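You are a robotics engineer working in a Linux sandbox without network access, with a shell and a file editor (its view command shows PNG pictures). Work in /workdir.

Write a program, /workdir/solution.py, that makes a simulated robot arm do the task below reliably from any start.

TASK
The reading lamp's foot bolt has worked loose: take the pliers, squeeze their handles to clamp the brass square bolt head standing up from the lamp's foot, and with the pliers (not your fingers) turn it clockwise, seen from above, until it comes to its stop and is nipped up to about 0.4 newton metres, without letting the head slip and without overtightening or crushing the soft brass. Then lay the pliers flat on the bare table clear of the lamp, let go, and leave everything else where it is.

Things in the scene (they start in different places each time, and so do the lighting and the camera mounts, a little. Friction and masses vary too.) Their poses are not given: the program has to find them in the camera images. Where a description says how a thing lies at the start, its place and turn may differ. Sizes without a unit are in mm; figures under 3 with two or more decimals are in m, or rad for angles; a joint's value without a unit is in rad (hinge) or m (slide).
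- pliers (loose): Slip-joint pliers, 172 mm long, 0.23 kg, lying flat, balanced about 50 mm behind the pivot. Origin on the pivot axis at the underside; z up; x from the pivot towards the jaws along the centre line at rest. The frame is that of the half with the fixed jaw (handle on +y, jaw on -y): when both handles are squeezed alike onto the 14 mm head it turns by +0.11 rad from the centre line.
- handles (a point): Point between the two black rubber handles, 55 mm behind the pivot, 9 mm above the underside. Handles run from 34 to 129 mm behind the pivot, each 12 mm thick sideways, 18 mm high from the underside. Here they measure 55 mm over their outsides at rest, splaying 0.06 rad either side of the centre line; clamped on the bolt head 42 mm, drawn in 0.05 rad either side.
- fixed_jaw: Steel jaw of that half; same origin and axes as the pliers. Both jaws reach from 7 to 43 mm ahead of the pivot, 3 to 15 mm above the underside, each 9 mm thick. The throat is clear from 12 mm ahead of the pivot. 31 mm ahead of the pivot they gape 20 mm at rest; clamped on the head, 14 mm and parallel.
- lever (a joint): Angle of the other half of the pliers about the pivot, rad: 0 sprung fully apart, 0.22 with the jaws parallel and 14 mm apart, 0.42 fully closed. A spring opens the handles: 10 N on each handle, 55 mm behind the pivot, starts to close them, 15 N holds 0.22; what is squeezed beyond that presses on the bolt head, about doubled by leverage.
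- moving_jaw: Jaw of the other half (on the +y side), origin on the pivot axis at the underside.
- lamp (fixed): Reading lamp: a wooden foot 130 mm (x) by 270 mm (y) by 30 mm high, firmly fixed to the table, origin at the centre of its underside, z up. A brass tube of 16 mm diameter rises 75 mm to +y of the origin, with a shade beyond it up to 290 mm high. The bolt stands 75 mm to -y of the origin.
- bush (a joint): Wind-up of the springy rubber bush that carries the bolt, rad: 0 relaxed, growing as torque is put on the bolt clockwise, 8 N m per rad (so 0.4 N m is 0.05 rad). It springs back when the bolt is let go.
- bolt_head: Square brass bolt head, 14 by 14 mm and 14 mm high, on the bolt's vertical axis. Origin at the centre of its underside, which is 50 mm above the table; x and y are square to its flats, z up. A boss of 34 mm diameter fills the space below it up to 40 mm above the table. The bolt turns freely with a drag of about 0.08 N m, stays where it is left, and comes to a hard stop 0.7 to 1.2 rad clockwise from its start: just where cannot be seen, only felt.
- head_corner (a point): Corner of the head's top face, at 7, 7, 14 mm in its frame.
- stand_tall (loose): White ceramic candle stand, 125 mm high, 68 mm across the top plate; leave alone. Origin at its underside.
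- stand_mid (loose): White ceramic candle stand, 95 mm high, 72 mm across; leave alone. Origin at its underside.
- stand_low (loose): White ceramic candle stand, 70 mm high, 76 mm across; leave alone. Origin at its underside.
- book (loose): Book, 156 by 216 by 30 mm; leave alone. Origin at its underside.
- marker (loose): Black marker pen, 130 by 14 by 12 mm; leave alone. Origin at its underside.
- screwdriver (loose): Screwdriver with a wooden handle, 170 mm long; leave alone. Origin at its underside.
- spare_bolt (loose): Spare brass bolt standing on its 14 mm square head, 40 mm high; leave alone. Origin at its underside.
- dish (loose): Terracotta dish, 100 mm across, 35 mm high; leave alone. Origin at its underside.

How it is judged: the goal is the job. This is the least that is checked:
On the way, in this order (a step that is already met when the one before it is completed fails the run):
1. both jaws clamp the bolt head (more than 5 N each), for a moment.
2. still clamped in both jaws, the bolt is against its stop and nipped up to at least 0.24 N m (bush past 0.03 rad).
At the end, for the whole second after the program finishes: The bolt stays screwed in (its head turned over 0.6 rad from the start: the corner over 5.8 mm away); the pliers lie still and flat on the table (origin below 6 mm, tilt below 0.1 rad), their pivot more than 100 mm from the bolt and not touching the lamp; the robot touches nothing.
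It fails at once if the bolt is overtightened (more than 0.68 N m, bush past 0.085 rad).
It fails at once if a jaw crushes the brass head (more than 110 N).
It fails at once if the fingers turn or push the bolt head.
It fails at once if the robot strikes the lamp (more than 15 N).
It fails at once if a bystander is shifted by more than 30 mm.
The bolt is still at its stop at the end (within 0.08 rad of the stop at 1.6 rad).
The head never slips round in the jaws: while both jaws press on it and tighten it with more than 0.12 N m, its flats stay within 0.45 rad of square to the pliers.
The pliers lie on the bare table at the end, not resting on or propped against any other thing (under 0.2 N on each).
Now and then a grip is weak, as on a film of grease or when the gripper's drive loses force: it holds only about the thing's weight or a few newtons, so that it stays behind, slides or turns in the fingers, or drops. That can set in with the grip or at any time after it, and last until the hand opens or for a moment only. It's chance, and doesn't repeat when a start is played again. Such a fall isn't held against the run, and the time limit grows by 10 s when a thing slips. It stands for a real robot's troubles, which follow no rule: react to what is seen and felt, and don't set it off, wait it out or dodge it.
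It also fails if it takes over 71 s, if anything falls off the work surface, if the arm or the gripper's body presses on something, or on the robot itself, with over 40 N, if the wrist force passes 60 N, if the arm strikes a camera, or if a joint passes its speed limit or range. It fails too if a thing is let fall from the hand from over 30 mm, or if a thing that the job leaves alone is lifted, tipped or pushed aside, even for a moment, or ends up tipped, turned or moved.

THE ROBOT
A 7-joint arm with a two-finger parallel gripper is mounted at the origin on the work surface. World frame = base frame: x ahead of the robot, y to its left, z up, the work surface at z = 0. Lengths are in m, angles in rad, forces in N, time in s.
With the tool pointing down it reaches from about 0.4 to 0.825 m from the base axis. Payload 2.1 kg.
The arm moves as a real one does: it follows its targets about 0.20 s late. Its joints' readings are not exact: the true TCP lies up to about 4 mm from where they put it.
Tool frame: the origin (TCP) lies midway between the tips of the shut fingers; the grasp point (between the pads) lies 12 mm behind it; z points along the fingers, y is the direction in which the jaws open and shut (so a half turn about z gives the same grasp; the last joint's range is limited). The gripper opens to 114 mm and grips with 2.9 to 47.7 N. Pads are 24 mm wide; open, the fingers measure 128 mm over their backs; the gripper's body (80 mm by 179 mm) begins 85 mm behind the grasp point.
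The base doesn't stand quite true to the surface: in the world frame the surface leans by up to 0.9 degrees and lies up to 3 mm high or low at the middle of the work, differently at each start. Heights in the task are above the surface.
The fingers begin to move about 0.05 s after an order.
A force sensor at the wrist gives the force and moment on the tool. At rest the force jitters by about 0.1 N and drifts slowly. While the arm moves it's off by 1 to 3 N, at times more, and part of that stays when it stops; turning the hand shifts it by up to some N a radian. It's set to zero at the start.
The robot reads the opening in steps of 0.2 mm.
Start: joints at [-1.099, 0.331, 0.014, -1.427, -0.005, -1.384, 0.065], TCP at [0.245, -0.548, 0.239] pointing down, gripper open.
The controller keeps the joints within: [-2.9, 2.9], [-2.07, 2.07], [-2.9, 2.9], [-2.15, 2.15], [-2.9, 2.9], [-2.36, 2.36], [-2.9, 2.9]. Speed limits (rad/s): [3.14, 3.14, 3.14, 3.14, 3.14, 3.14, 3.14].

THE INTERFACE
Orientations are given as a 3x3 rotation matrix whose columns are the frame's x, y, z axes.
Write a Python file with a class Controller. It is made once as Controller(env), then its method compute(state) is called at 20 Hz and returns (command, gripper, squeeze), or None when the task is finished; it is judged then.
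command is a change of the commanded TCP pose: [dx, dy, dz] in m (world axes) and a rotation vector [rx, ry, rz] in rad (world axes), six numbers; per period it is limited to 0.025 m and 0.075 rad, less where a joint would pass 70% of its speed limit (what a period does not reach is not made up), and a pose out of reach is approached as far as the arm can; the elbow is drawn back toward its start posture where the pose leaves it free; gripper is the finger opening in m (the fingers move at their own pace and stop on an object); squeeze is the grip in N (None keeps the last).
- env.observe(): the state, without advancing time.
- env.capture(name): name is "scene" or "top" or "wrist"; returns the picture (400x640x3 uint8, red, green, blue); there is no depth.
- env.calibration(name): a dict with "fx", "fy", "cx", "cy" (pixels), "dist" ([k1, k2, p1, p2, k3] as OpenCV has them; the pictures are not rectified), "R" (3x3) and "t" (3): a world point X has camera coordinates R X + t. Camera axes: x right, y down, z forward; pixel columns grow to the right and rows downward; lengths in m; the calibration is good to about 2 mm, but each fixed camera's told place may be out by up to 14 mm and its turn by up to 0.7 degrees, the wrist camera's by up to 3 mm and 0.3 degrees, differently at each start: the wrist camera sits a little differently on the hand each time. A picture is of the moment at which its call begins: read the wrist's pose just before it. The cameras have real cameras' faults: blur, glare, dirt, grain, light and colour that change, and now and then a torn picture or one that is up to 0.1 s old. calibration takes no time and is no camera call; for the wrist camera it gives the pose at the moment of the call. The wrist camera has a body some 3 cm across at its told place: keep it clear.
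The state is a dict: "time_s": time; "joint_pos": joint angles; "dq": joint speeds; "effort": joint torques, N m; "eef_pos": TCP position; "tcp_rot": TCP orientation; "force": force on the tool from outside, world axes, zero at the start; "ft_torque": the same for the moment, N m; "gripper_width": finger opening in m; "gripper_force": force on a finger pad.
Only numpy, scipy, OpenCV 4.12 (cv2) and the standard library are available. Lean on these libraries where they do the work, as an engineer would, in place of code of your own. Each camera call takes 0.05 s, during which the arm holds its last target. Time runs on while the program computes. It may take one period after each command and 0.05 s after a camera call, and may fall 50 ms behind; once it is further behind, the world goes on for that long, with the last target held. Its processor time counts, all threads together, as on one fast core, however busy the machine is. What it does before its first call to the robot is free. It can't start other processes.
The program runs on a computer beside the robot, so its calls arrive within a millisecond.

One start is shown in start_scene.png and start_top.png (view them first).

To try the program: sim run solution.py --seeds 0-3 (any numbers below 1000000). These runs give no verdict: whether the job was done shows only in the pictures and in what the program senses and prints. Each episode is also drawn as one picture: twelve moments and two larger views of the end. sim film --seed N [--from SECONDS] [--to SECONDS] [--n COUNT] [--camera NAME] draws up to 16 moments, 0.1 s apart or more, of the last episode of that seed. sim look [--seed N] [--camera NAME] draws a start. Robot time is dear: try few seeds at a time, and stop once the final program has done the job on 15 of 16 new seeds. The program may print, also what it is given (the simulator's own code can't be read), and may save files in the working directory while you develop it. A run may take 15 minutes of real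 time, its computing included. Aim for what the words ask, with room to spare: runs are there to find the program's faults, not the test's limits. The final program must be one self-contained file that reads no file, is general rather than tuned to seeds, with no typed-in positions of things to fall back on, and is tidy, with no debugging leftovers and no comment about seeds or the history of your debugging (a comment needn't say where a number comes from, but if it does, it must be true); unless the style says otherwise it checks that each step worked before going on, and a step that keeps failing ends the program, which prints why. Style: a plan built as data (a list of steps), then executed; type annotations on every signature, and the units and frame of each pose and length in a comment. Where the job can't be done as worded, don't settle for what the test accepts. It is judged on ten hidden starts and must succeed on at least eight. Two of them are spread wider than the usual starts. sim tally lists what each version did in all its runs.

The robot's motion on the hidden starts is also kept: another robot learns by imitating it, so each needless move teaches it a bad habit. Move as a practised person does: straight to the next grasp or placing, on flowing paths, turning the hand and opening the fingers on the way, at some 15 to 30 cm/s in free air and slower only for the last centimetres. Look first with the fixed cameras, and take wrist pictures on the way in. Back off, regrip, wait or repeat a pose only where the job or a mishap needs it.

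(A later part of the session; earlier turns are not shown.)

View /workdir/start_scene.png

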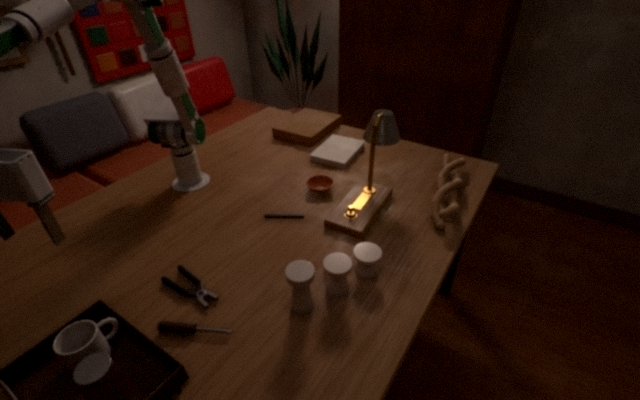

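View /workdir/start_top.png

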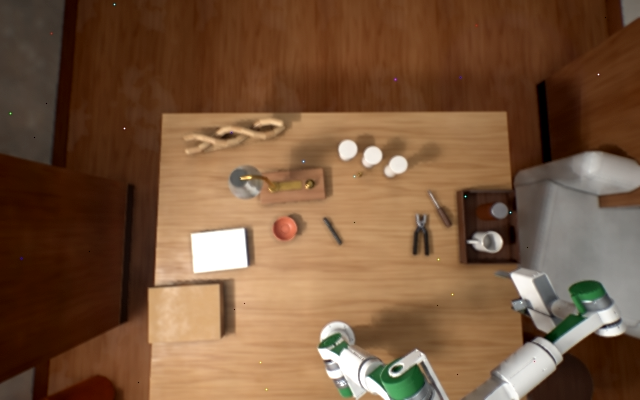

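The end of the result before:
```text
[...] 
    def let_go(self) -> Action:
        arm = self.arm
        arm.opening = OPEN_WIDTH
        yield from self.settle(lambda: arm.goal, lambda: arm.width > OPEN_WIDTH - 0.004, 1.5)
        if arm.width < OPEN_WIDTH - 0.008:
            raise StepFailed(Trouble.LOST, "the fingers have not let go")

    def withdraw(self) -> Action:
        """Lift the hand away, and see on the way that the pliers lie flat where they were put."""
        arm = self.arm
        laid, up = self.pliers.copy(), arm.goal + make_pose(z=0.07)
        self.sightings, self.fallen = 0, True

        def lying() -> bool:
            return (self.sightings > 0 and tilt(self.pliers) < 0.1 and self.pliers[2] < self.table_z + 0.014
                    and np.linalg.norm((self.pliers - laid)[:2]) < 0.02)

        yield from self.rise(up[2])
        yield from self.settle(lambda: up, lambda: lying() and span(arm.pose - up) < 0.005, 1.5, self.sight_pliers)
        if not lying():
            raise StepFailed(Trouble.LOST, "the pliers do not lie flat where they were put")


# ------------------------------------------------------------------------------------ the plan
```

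```bash
cd /workdir; PYTHONPATH=dev python3 - <<'E'
from ed import *
rep("- 2 * (free < LEAST_TURN)","- 3 * (free < LEAST_TURN)")
rep("askew < 0.22","askew < 0.37")
rep("- 100 * (free < LEAST_TURN)","- 1000 * (free < LEAST_TURN)")
rep('''not on the head's flats")
''','''not on the head's flats")
        squared = arm.pose[3] + self.held[3]  # the head's yaw now: rad, world
        self.turned += wrap(self.bolt[3] - squared, np.pi / 2)
        self.bolt[3] = squared
''')
rep('''            self.sightings = self.sightings + 1 if agrees else 1
            self.pliers = fit.pose
''','''            self.sightings = [*self.sightings, fit.pose[2]] if agrees else [fit.pose[2]]
            self.pliers = fit.pose
            self.pliers[2] = max(self.sightings[-2:])  # going down, a stale picture reads too low
''')
rep("        self.sightings = 0  # of the lying pliers, in a row and agreeing","        self.sightings: list[float] = []  # their heights in pictures that agree on the place: m, world")
rep("self.sightings = 0\n","self.sightings = []\n")
rep("self.sightings >= 2","len(self.sightings) >= 2")
rep("self.sightings < 2","len(self.sightings) < 2")
rep("self.sightings, self.fallen = 0, True","self.sightings, self.fallen = [], True")
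rep("            return (self.sightings > 0 and tilt(self.pliers) < 0.1 and self.pliers[2] < self.table_z + 0.014\n","            return (bool(self.sightings) and tilt(self.pliers) < 0.1\n                    and self.pliers[2] < self.table_z + 0.014\n")
# layout
rep("    return odd / np.median(odd) + 0.1 * cv2.remap(view.burnt, pixels, None, cv2.INTER_LINEAR).astype(np.float32)","    glare = cv2.remap(view.burnt, pixels, None, cv2.INTER_LINEAR).astype(np.float32)\n    return odd / np.median(odd) + 0.1 * glare")
rep("        template = cv2.GaussianBlur(cv2.resize(fine, (size, size), interpolation=cv2.INTER_AREA), (0, 0), 0.8)","        template = cv2.resize(fine, (size, size), interpolation=cv2.INTER_AREA)\n        template = cv2.GaussianBlur(template, (0, 0), 0.8)")
rep("side, TIP_GAP + 0.008 * abs(np.sin(lean)), pitch=lean)","side,\n                           TIP_GAP + 0.008 * abs(np.sin(lean)), pitch=lean)")
cut("        gaps, entry_gaps = (","        least =",'''        def gaps_at(offset: Sequence[float]) -> list[float]:
            hands = (hand_at_bolt(bolt, heading, held, offset) for heading in HEADINGS)
            return [self.room(hand, held) if twist(hand) < 2.35 else 0.0 for hand in hands]

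        gaps, entry_gaps = gaps_at((0.0, 0.0, 0.0)), gaps_at(ENTRY_OFFSET)
''')
cut("        busy = sum(weight","        to_stands",'''        near, around = (cv2.dilate(self.clutter, cv2.getStructuringElement(cv2.MORPH_ELLIPSE, size))
                        for size in ((19, 19), (29, 29)))
        busy = 0.2 * near + 0.01 * around  # as a cost, in m of travel
''')
rep("        view.hide(guess[:3] + prism(circle_outline(0.008, 0, 0, 8), HEAD_TOP_Z - 2 * HEAD_HALF, HEAD_TOP_Z))","        view.hide(guess[:3] + HEAD_HULL)")
rep("HEAD_TOP_Z, 0.0, (9, 9, 9, 9))\n","HEAD_TOP_Z, 0.0, (9, 9, 9, 9))\nHEAD_HULL = prism(circle_outline(0.008, 0, 0, 8), HEAD_TOP_Z - 2 * HEAD_HALF, HEAD_TOP_Z)\n")
rep("RING_OUTLINE = ","# The ring and the head: m, bolt frame.\nRING_OUTLINE = ")
rep("        if contrast < 0.1 or fit.matched < 0.8 or fit.seen < 0.45 or abs(fit.pose[2] - self.table_z) > 0.025:","        if (contrast < 0.1 or fit.matched < 0.8 or fit.seen < 0.45\n                or abs(fit.pose[2] - self.table_z) > 0.025):")
cut("        self.bolt_sightings.append(","        positions, weights",'''        steadiness = 1 / (1 + (self.arm.speed / 0.04) ** 2)
        self.bolt_sightings.append(BoltSighting(fit.pose[:3], nearness * steadiness,
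                                                nearness * head_yaw_scores(view, fit.pose)))
''')
rep("weights * agree), HEAD_YAWS","weights * agree),\n                              HEAD_YAWS")
rep("        self.empty_periods = self.empty_periods + 1 if arm.pad_force < 0.4 and arm.width < CARRY_WIDTH + 0.001 else 0","        empty = arm.pad_force < 0.4 and arm.width < CARRY_WIDTH + 0.001\n        self.empty_periods = self.empty_periods + 1 if empty else 0")
rep("speed: float, watch: Callable[[], None] = ignore) -> Action:\n        \"\"\"Run","speed: float,\n              watch: Callable[[], None] = ignore) -> Action:\n        \"\"\"Run")
rep("        over[2] = self.around.travel_height(arm.pose, over, None, min(self.pliers[2] + 0.09, TOP_TRAVEL_Z))","        look_z = min(self.pliers[2] + 0.09, TOP_TRAVEL_Z)  # m, world\n        over[2] = self.around.travel_height(arm.pose, over, None, look_z)")
rep("ALL_YAWS) for z in (0.0, 0.025)]","ALL_YAWS)\n                   for z in (0.0, 0.025)]  # on the table or on something low, m")
rep("        self.gripped = compose(invert(arm.pose), self.pliers) * [1, 0, 1, 0, 1, 0]  # the pads centre them","        self.gripped = compose(invert(arm.pose), self.pliers)\n        self.gripped[[1, 3, 5]] = 0.0  # the pads centre and square them")
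rep("        self.heading = arm.pose[3] if self.turned else np.arctan2(self.bolt[1], self.bolt[0]) + FULL_TURN / 2","        outward = np.arctan2(self.bolt[1], self.bolt[0])  # rad, world\n        self.heading = arm.pose[3] if self.turned else outward + FULL_TURN / 2")
rep("< 0.004, 1.5, self.feel_grip)","< 0.004, 1.5,\n                               self.feel_grip)")
rep("< 0.005, 1.5, self.sight_pliers)","< 0.005, 1.5,\n                               self.sight_pliers)")
rep("# out of the fixed cameras' way","# the hand out of the fixed cameras' way, world")
rep("# where they lie, or were last felt","# where they lie or were last felt, world")
rep("# the hand when the fingers closed","# the hand when the fingers closed, world")
rep("        self.bolt = make_pose()\n","        self.bolt = make_pose()  # world\n")
rep("with the pliers held free","with the pliers held free: N, N m, world")
rep("    def reach(self) -> Action:\n",'    def reach(self) -> Action:\n        """Bring the open fingers down round the handles, sighting the pliers on the way."""\n')
rep("        def above(height: float) -> Pose:\n",'        def above(height: float) -> Pose:\n            """The hand (world) at a height (m) over the grip."""\n')
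rep("    def grip(self) -> Action:\n",'    def grip(self) -> Action:\n        """Close on the handles far enough to carry the pliers with their jaws open."""\n')
rep("    def carry(self) -> Action:\n",'    def carry(self) -> Action:\n        """Take the pliers to just beside the bolt, sighting its head on the way."""\n')
rep("        def beside() -> Pose:\n",'        def beside() -> Pose:\n            """The hand (world) beside the bolt, or first higher up if the way there needs it."""\n')
rep("    def clamp(self) -> Action:\n",'    def clamp(self) -> Action:\n        """Squeeze the handles, letting the jaws centre themselves on the head."""\n')
rep("    def survey(self) -> Action:\n",'    def survey(self) -> Action:\n        """Find the lamp, the pliers and what is in the way with the fixed cameras."""\n')
rep("= (0.0, 0.0, 0.0)) -> Pose:\n        return hand_at_bolt",'= (0.0, 0.0, 0.0)) -> Pose:\n        """The hand (world) with the jaws offset (m, pliers frame) from the chosen bite."""\n        return hand_at_bolt')
rep("        arm.opening = 0.03\n","        arm.opening = 0.03  # narrower than the head lets the handles close, m\n")
E
python3 - <<'E'
import ast,re
s=open('/workdir/solution.py').read();t=ast.parse(s)
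for f in ast.walk(t):
    if isinstance(f,ast.FunctionDef) and (f.returns is None or any(a.annotation is None and a.arg!='self' for a in f.args.args)):print('unannotated',f.name)
print([n for n in set(re.findall(r'\b[A-Z][A-Z_]{2,}\b|(?<=def )\w+',s)) if len(re.findall(r'\b'+n+r'\b',s))<2])
E
sim run solution.py --seeds 2000-2007 | grep -v "drawn\|printed"
```

```text
['MORPH_ELLIPSE', 'BORDER_CONSTANT', 'INTER_NEAREST', 'INTER_AREA', 'compute', 'TM_CCORR']
seed 2000: ran (25.06 s, 1.31 s of it while the program computed)
  peaks (forces smoothed over 0.04 s; joint_speed as a share of its limit): {'wrist_N': 13.28, 'joint_speed': 0.33}
    Bolt turned 1.21 rad and nipped up to 0.40 N m.
    Done.
seed 2001: ran (32.47 s, 1.22 s of it while the program computed)
  peaks (forces smoothed over 0.04 s; joint_speed as a share of its limit): {'wrist_N': 8.6, 'joint_speed': 0.6}
    13.3 s, turn and nip up the bolt: there is no room to turn further with this bite.
    Bolt turned 1.23 rad and nipped up to 0.40 N m.
    Done.
seed 2002: ran (26.63 s, 1.28 s of it while the program computed)
  peaks (forces smoothed over 0.04 s; joint_speed as a share of its limit): {'wrist_N': 7.69, 'joint_speed': 0.57}
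    Bolt turned 1.23 rad and nipped up to 0.39 N m.
    Done.
seed 2003: ran (29.41 s, 1.26 s of it while the program computed)
  peaks (forces smoothed over 0.04 s; joint_speed as a share of its limit): {'wrist_N': 15.34, 'joint_speed': 0.53}
    Bolt turned 1.14 rad and nipped up to 0.42 N m.
    Done.
seed 2004: ran (24.0 s, 1.15 s of it while the program computed)
  peaks (forces smoothed over 0.04 s; joint_speed as a share of its limit): {'wrist_N': 9.25, 'joint_speed': 0.18}
    Bolt turned 1.13 rad and nipped up to 0.40 N m.
    Done.
seed 2005: ran (25.8 s, 1.3 s of it while the program computed)
  peaks (forces smoothed over 0.04 s; joint_speed as a share of its limit): {'wrist_N': 5.67, 'joint_speed': 0.48}
    Bolt turned 0.97 rad and nipped up to 0.39 N m.
    Done.
seed 2006: ran (23.89 s, 1.29 s of it while the program computed)
  peaks (forces smoothed over 0.04 s; joint_speed as a share of its limit): {'wrist_N': 6.15, 'joint_speed': 0.32}
    Bolt turned 0.89 rad and nipped up to 0.40 N m.
    Done.
seed 2007: ran (24.22 s, 1.32 s of it while the program computed)
  peaks (forces smoothed over 0.04 s; joint_speed as a share of its limit): {'wrist_N': 8.49, 'joint_speed': 0.38}
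    Bolt turned 0.86 rad and nipped up to 0.39 N m.
    Done.
8 run
```

```bash
cd /workdir; sim run solution.py --seeds 2008-2015 | grep -v "drawn\|printed"; sim tally; python3 - <<'E'
import cv2,glob,numpy as np
for n,a in(('a',2000),('b',2008)):
    o=[cv2.imread(sorted(glob.glob(f'pics/film_*_{s}.png'))[-1])[675:] for s in range(a,a+8)]
    cv2.imwrite(f'pics/{n}.png',cv2.resize(np.vstack([np.hstack(o[i:i+2]) for i in range(0,8,2)]),None,fx=.7,fy=.7,interpolation=cv2.INTER_AREA))
E
```

View /workdir/pics/a.png

View /workdir/pics/b.png

```text
seed 2008: ran (24.97 s, 1.17 s of it while the program computed)
  peaks (forces smoothed over 0.04 s; joint_speed as a share of its limit): {'wrist_N': 10.09, 'joint_speed': 0.49}
    Bolt turned 1.18 rad and nipped up to 0.42 N m.
    Done.
seed 2009: ran (25.72 s, 1.32 s of it while the program computed)
  peaks (forces smoothed over 0.04 s; joint_speed as a share of its limit): {'wrist_N': 6.71, 'joint_speed': 0.5}
    Bolt turned 0.98 rad and nipped up to 0.42 N m.
    Done.
seed 2010: ran (24.72 s, 1.27 s of it while the program computed)
  peaks (forces smoothed over 0.04 s; joint_speed as a share of its limit): {'wrist_N': 10.2, 'joint_speed': 0.31}
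    Bolt turned 1.10 rad and nipped up to 0.38 N m.
    Done.
seed 2011: ran (22.03 s, 1.23 s of it while the program computed)
  peaks (forces smoothed over 0.04 s; joint_speed as a share of its limit): {'wrist_N': 9.0, 'joint_speed': 0.24}
    Bolt turned 0.83 rad and nipped up to 0.40 N m.
    Done.
seed 2012: ran (25.4 s, 1.25 s of it while the program computed)
  peaks (forces smoothed over 0.04 s; joint_speed as a share of its limit): {'wrist_N': 8.44, 'joint_speed': 0.39}
    Bolt turned 1.10 rad and nipped up to 0.39 N m.
    Done.
seed 2013: ran (26.5 s, 1.35 s of it while the program computed)
  peaks (forces smoothed over 0.04 s; joint_speed as a share of its limit): {'wrist_N': 7.71, 'joint_speed': 0.39}
    Bolt turned 1.10 rad and nipped up to 0.39 N m.
    Done.
seed 2014: ran (36.18 s, 1.27 s of it while the program computed)
  peaks (forces smoothed over 0.04 s; joint_speed as a share of its limit): {'wrist_N': 7.16, 'joint_speed': 0.71}
    6.4 s, grip the handles: there was room only for a leaning grip.
    Bolt turned 1.27 rad and nipped up to 0.40 N m.
    Done.
seed 2015: ran (25.07 s, 1.32 s of it while the program computed)
  peaks (forces smoothed over 0.04 s; joint_speed as a share of its limit): {'wrist_N': 5.66, 'joint_speed': 0.57}
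    Bolt turned 1.25 rad and nipped up to 0.40 N m.
    Done.
8 run
version 1, dev/probe0.py: 40 runs, on seeds 0-39; peak wrist force 1 N, highest fall 0 mm, largest shift of a thing to be left alone 0 mm
version 2, dev/probe1.py: 4 runs, on seeds 2,6,9,11; peak wrist force 1 N, highest fall 0 mm, largest shift of a thing to be left alone 0 mm
version 3, dev/dbg.py: 2 runs, on seeds 0,3; peak wrist force 10 N, highest fall 0 mm, largest shift of a thing to be left alone 0 mm
version 4, dev/dbg.py: 3 runs, on seeds 1-2,9; peak wrist force 8 N, highest fall 0 mm, largest shift of a thing to be left alone 0 mm
version 5, dev/dbg.py: 4 runs, on seeds 6,8,11,23; peak wrist force 35 N, highest fall 0 mm, largest shift of a thing to be left alone 0 mm
version 6, dev/dbg.py: 4 runs, on seeds 4,10-11,31; peak wrist force 21 N, highest fall 0 mm, largest shift of a thing to be left alone 0 mm
version 7, dev/dbg.py: 8 runs, on seeds 12-18,20; peak wrist force 8 N, highest fall 81 mm, largest shift of a thing to be left alone 0 mm
version 8, dev/dbg.py: 1 runs, on seeds 15; peak wrist force 6 N, highest fall 6 mm, largest shift of a thing to be left alone 0 mm
version 9, dev/dbg.py: 1 runs, on seeds 15; peak wrist force 5 N, highest fall 4 mm, largest shift of a thing to be left alone 0 mm
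version 10, dev/dbg.py: 8 runs, on seeds 100-107; peak wrist force 8 N, highest fall 0 mm, largest shift of a thing to be left alone 0 mm
version 11, dev/dbg.py: 4 runs, on seeds 103,105-107; peak wrist force 10 N, highest fall 0 mm, largest shift of a thing to be left alone 0 mm
version 12, solution.py as it stands: 16 runs, on seeds 2000-2015; peak wrist force 15 N, highest fall 0 mm, largest shift of a thing to be left alone 0 mm
```

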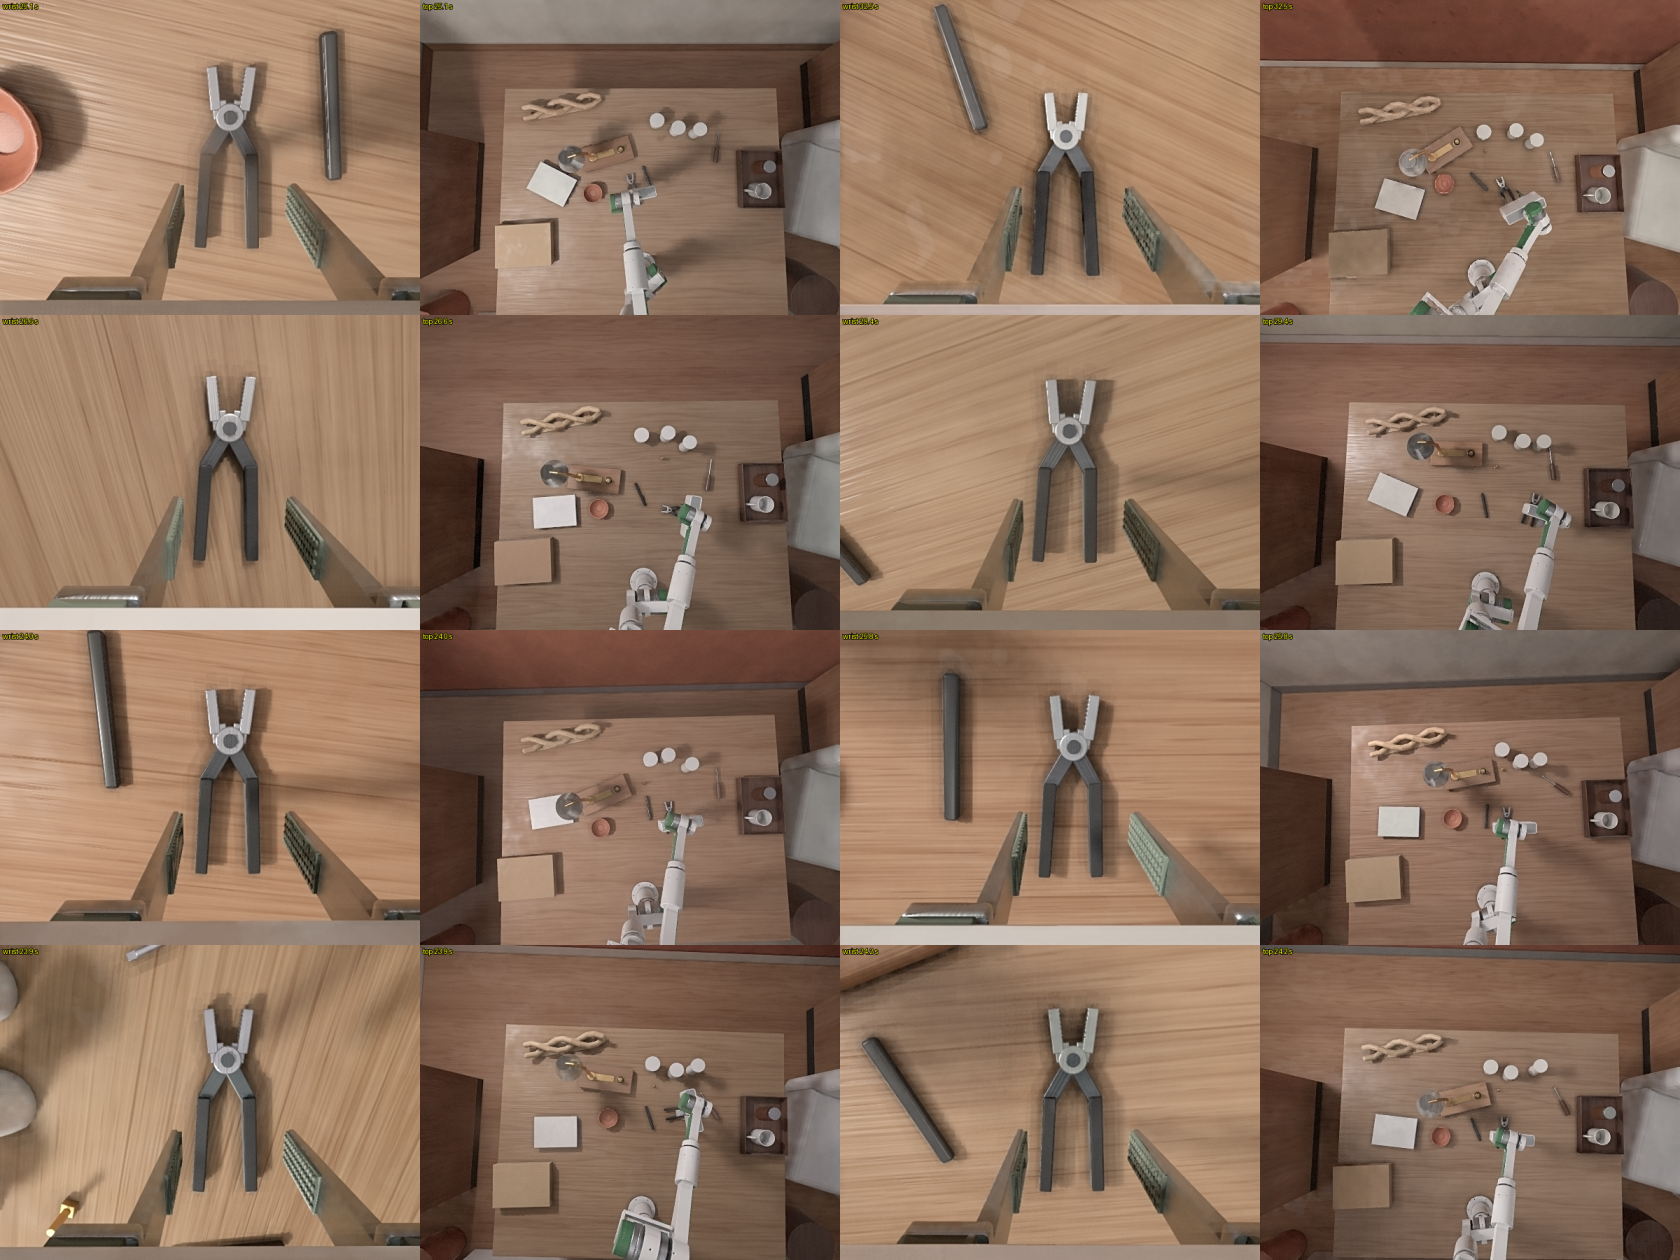

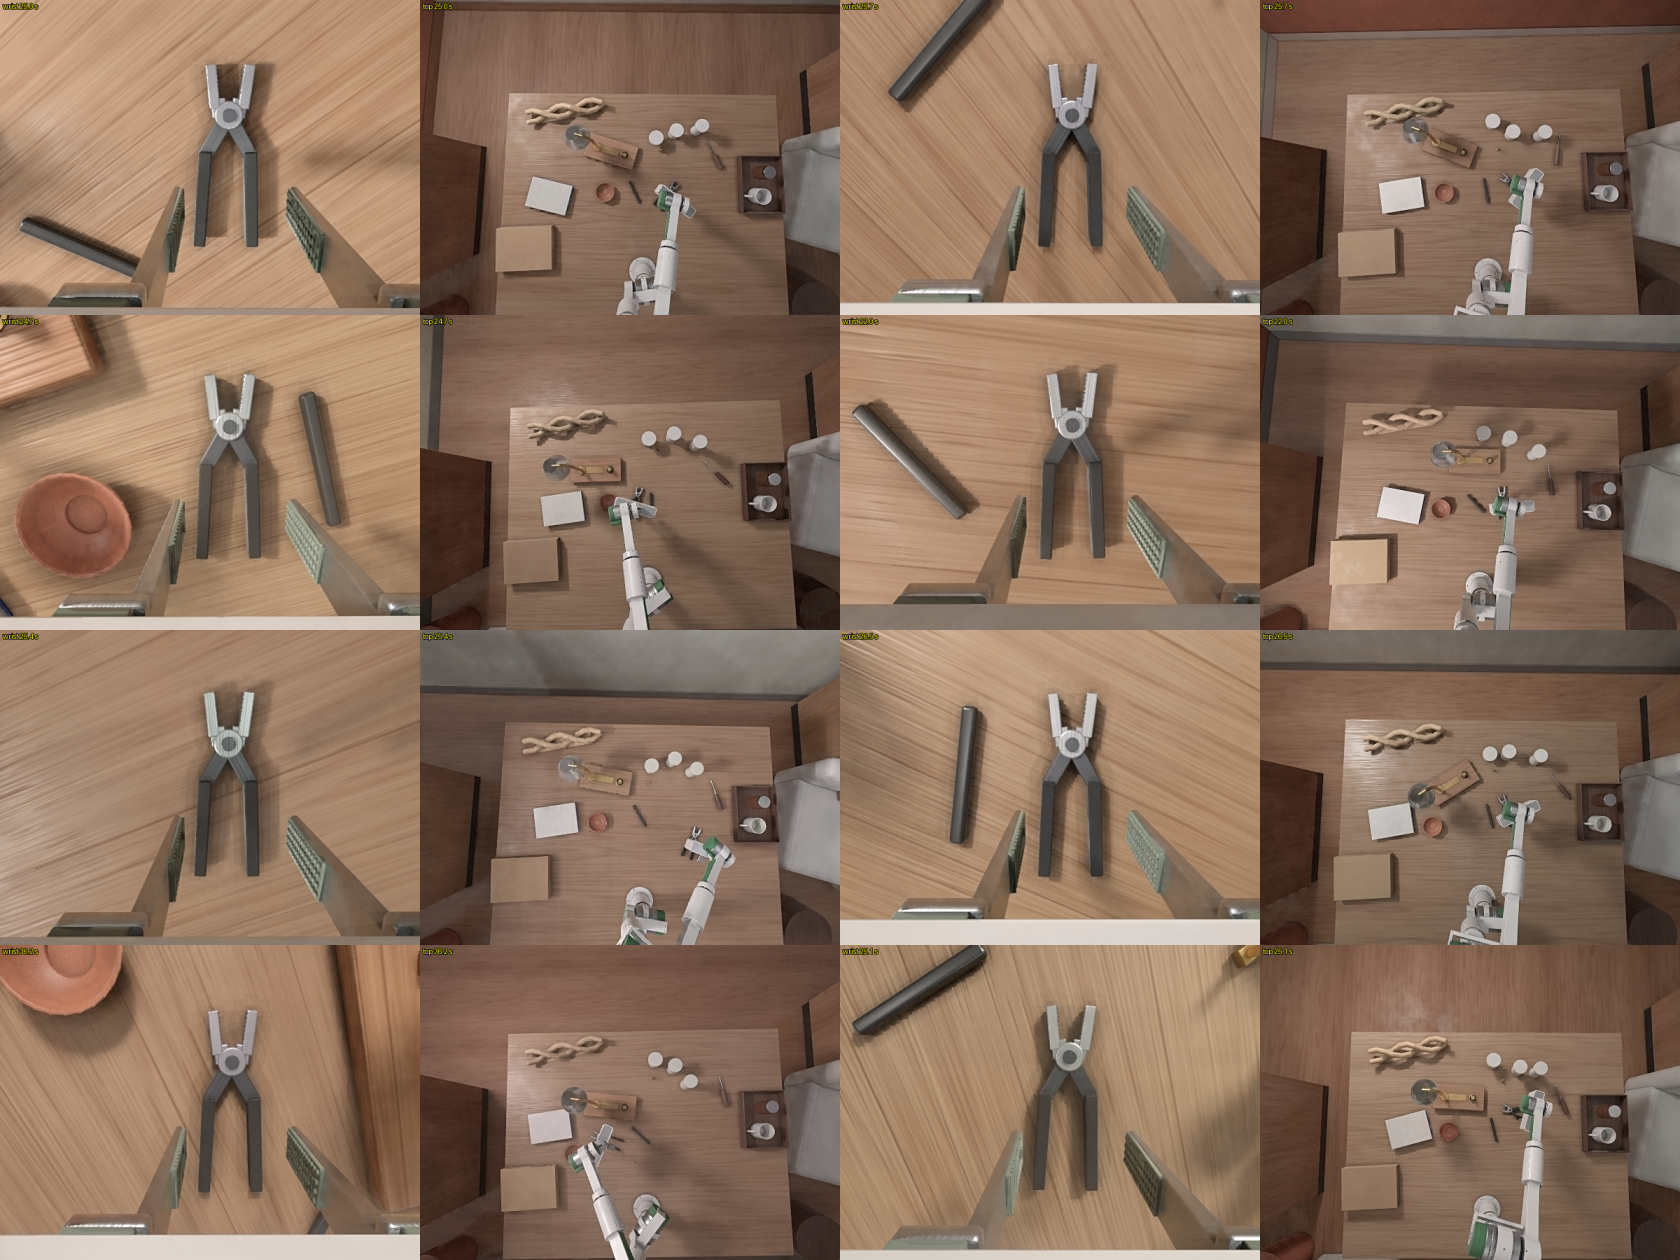

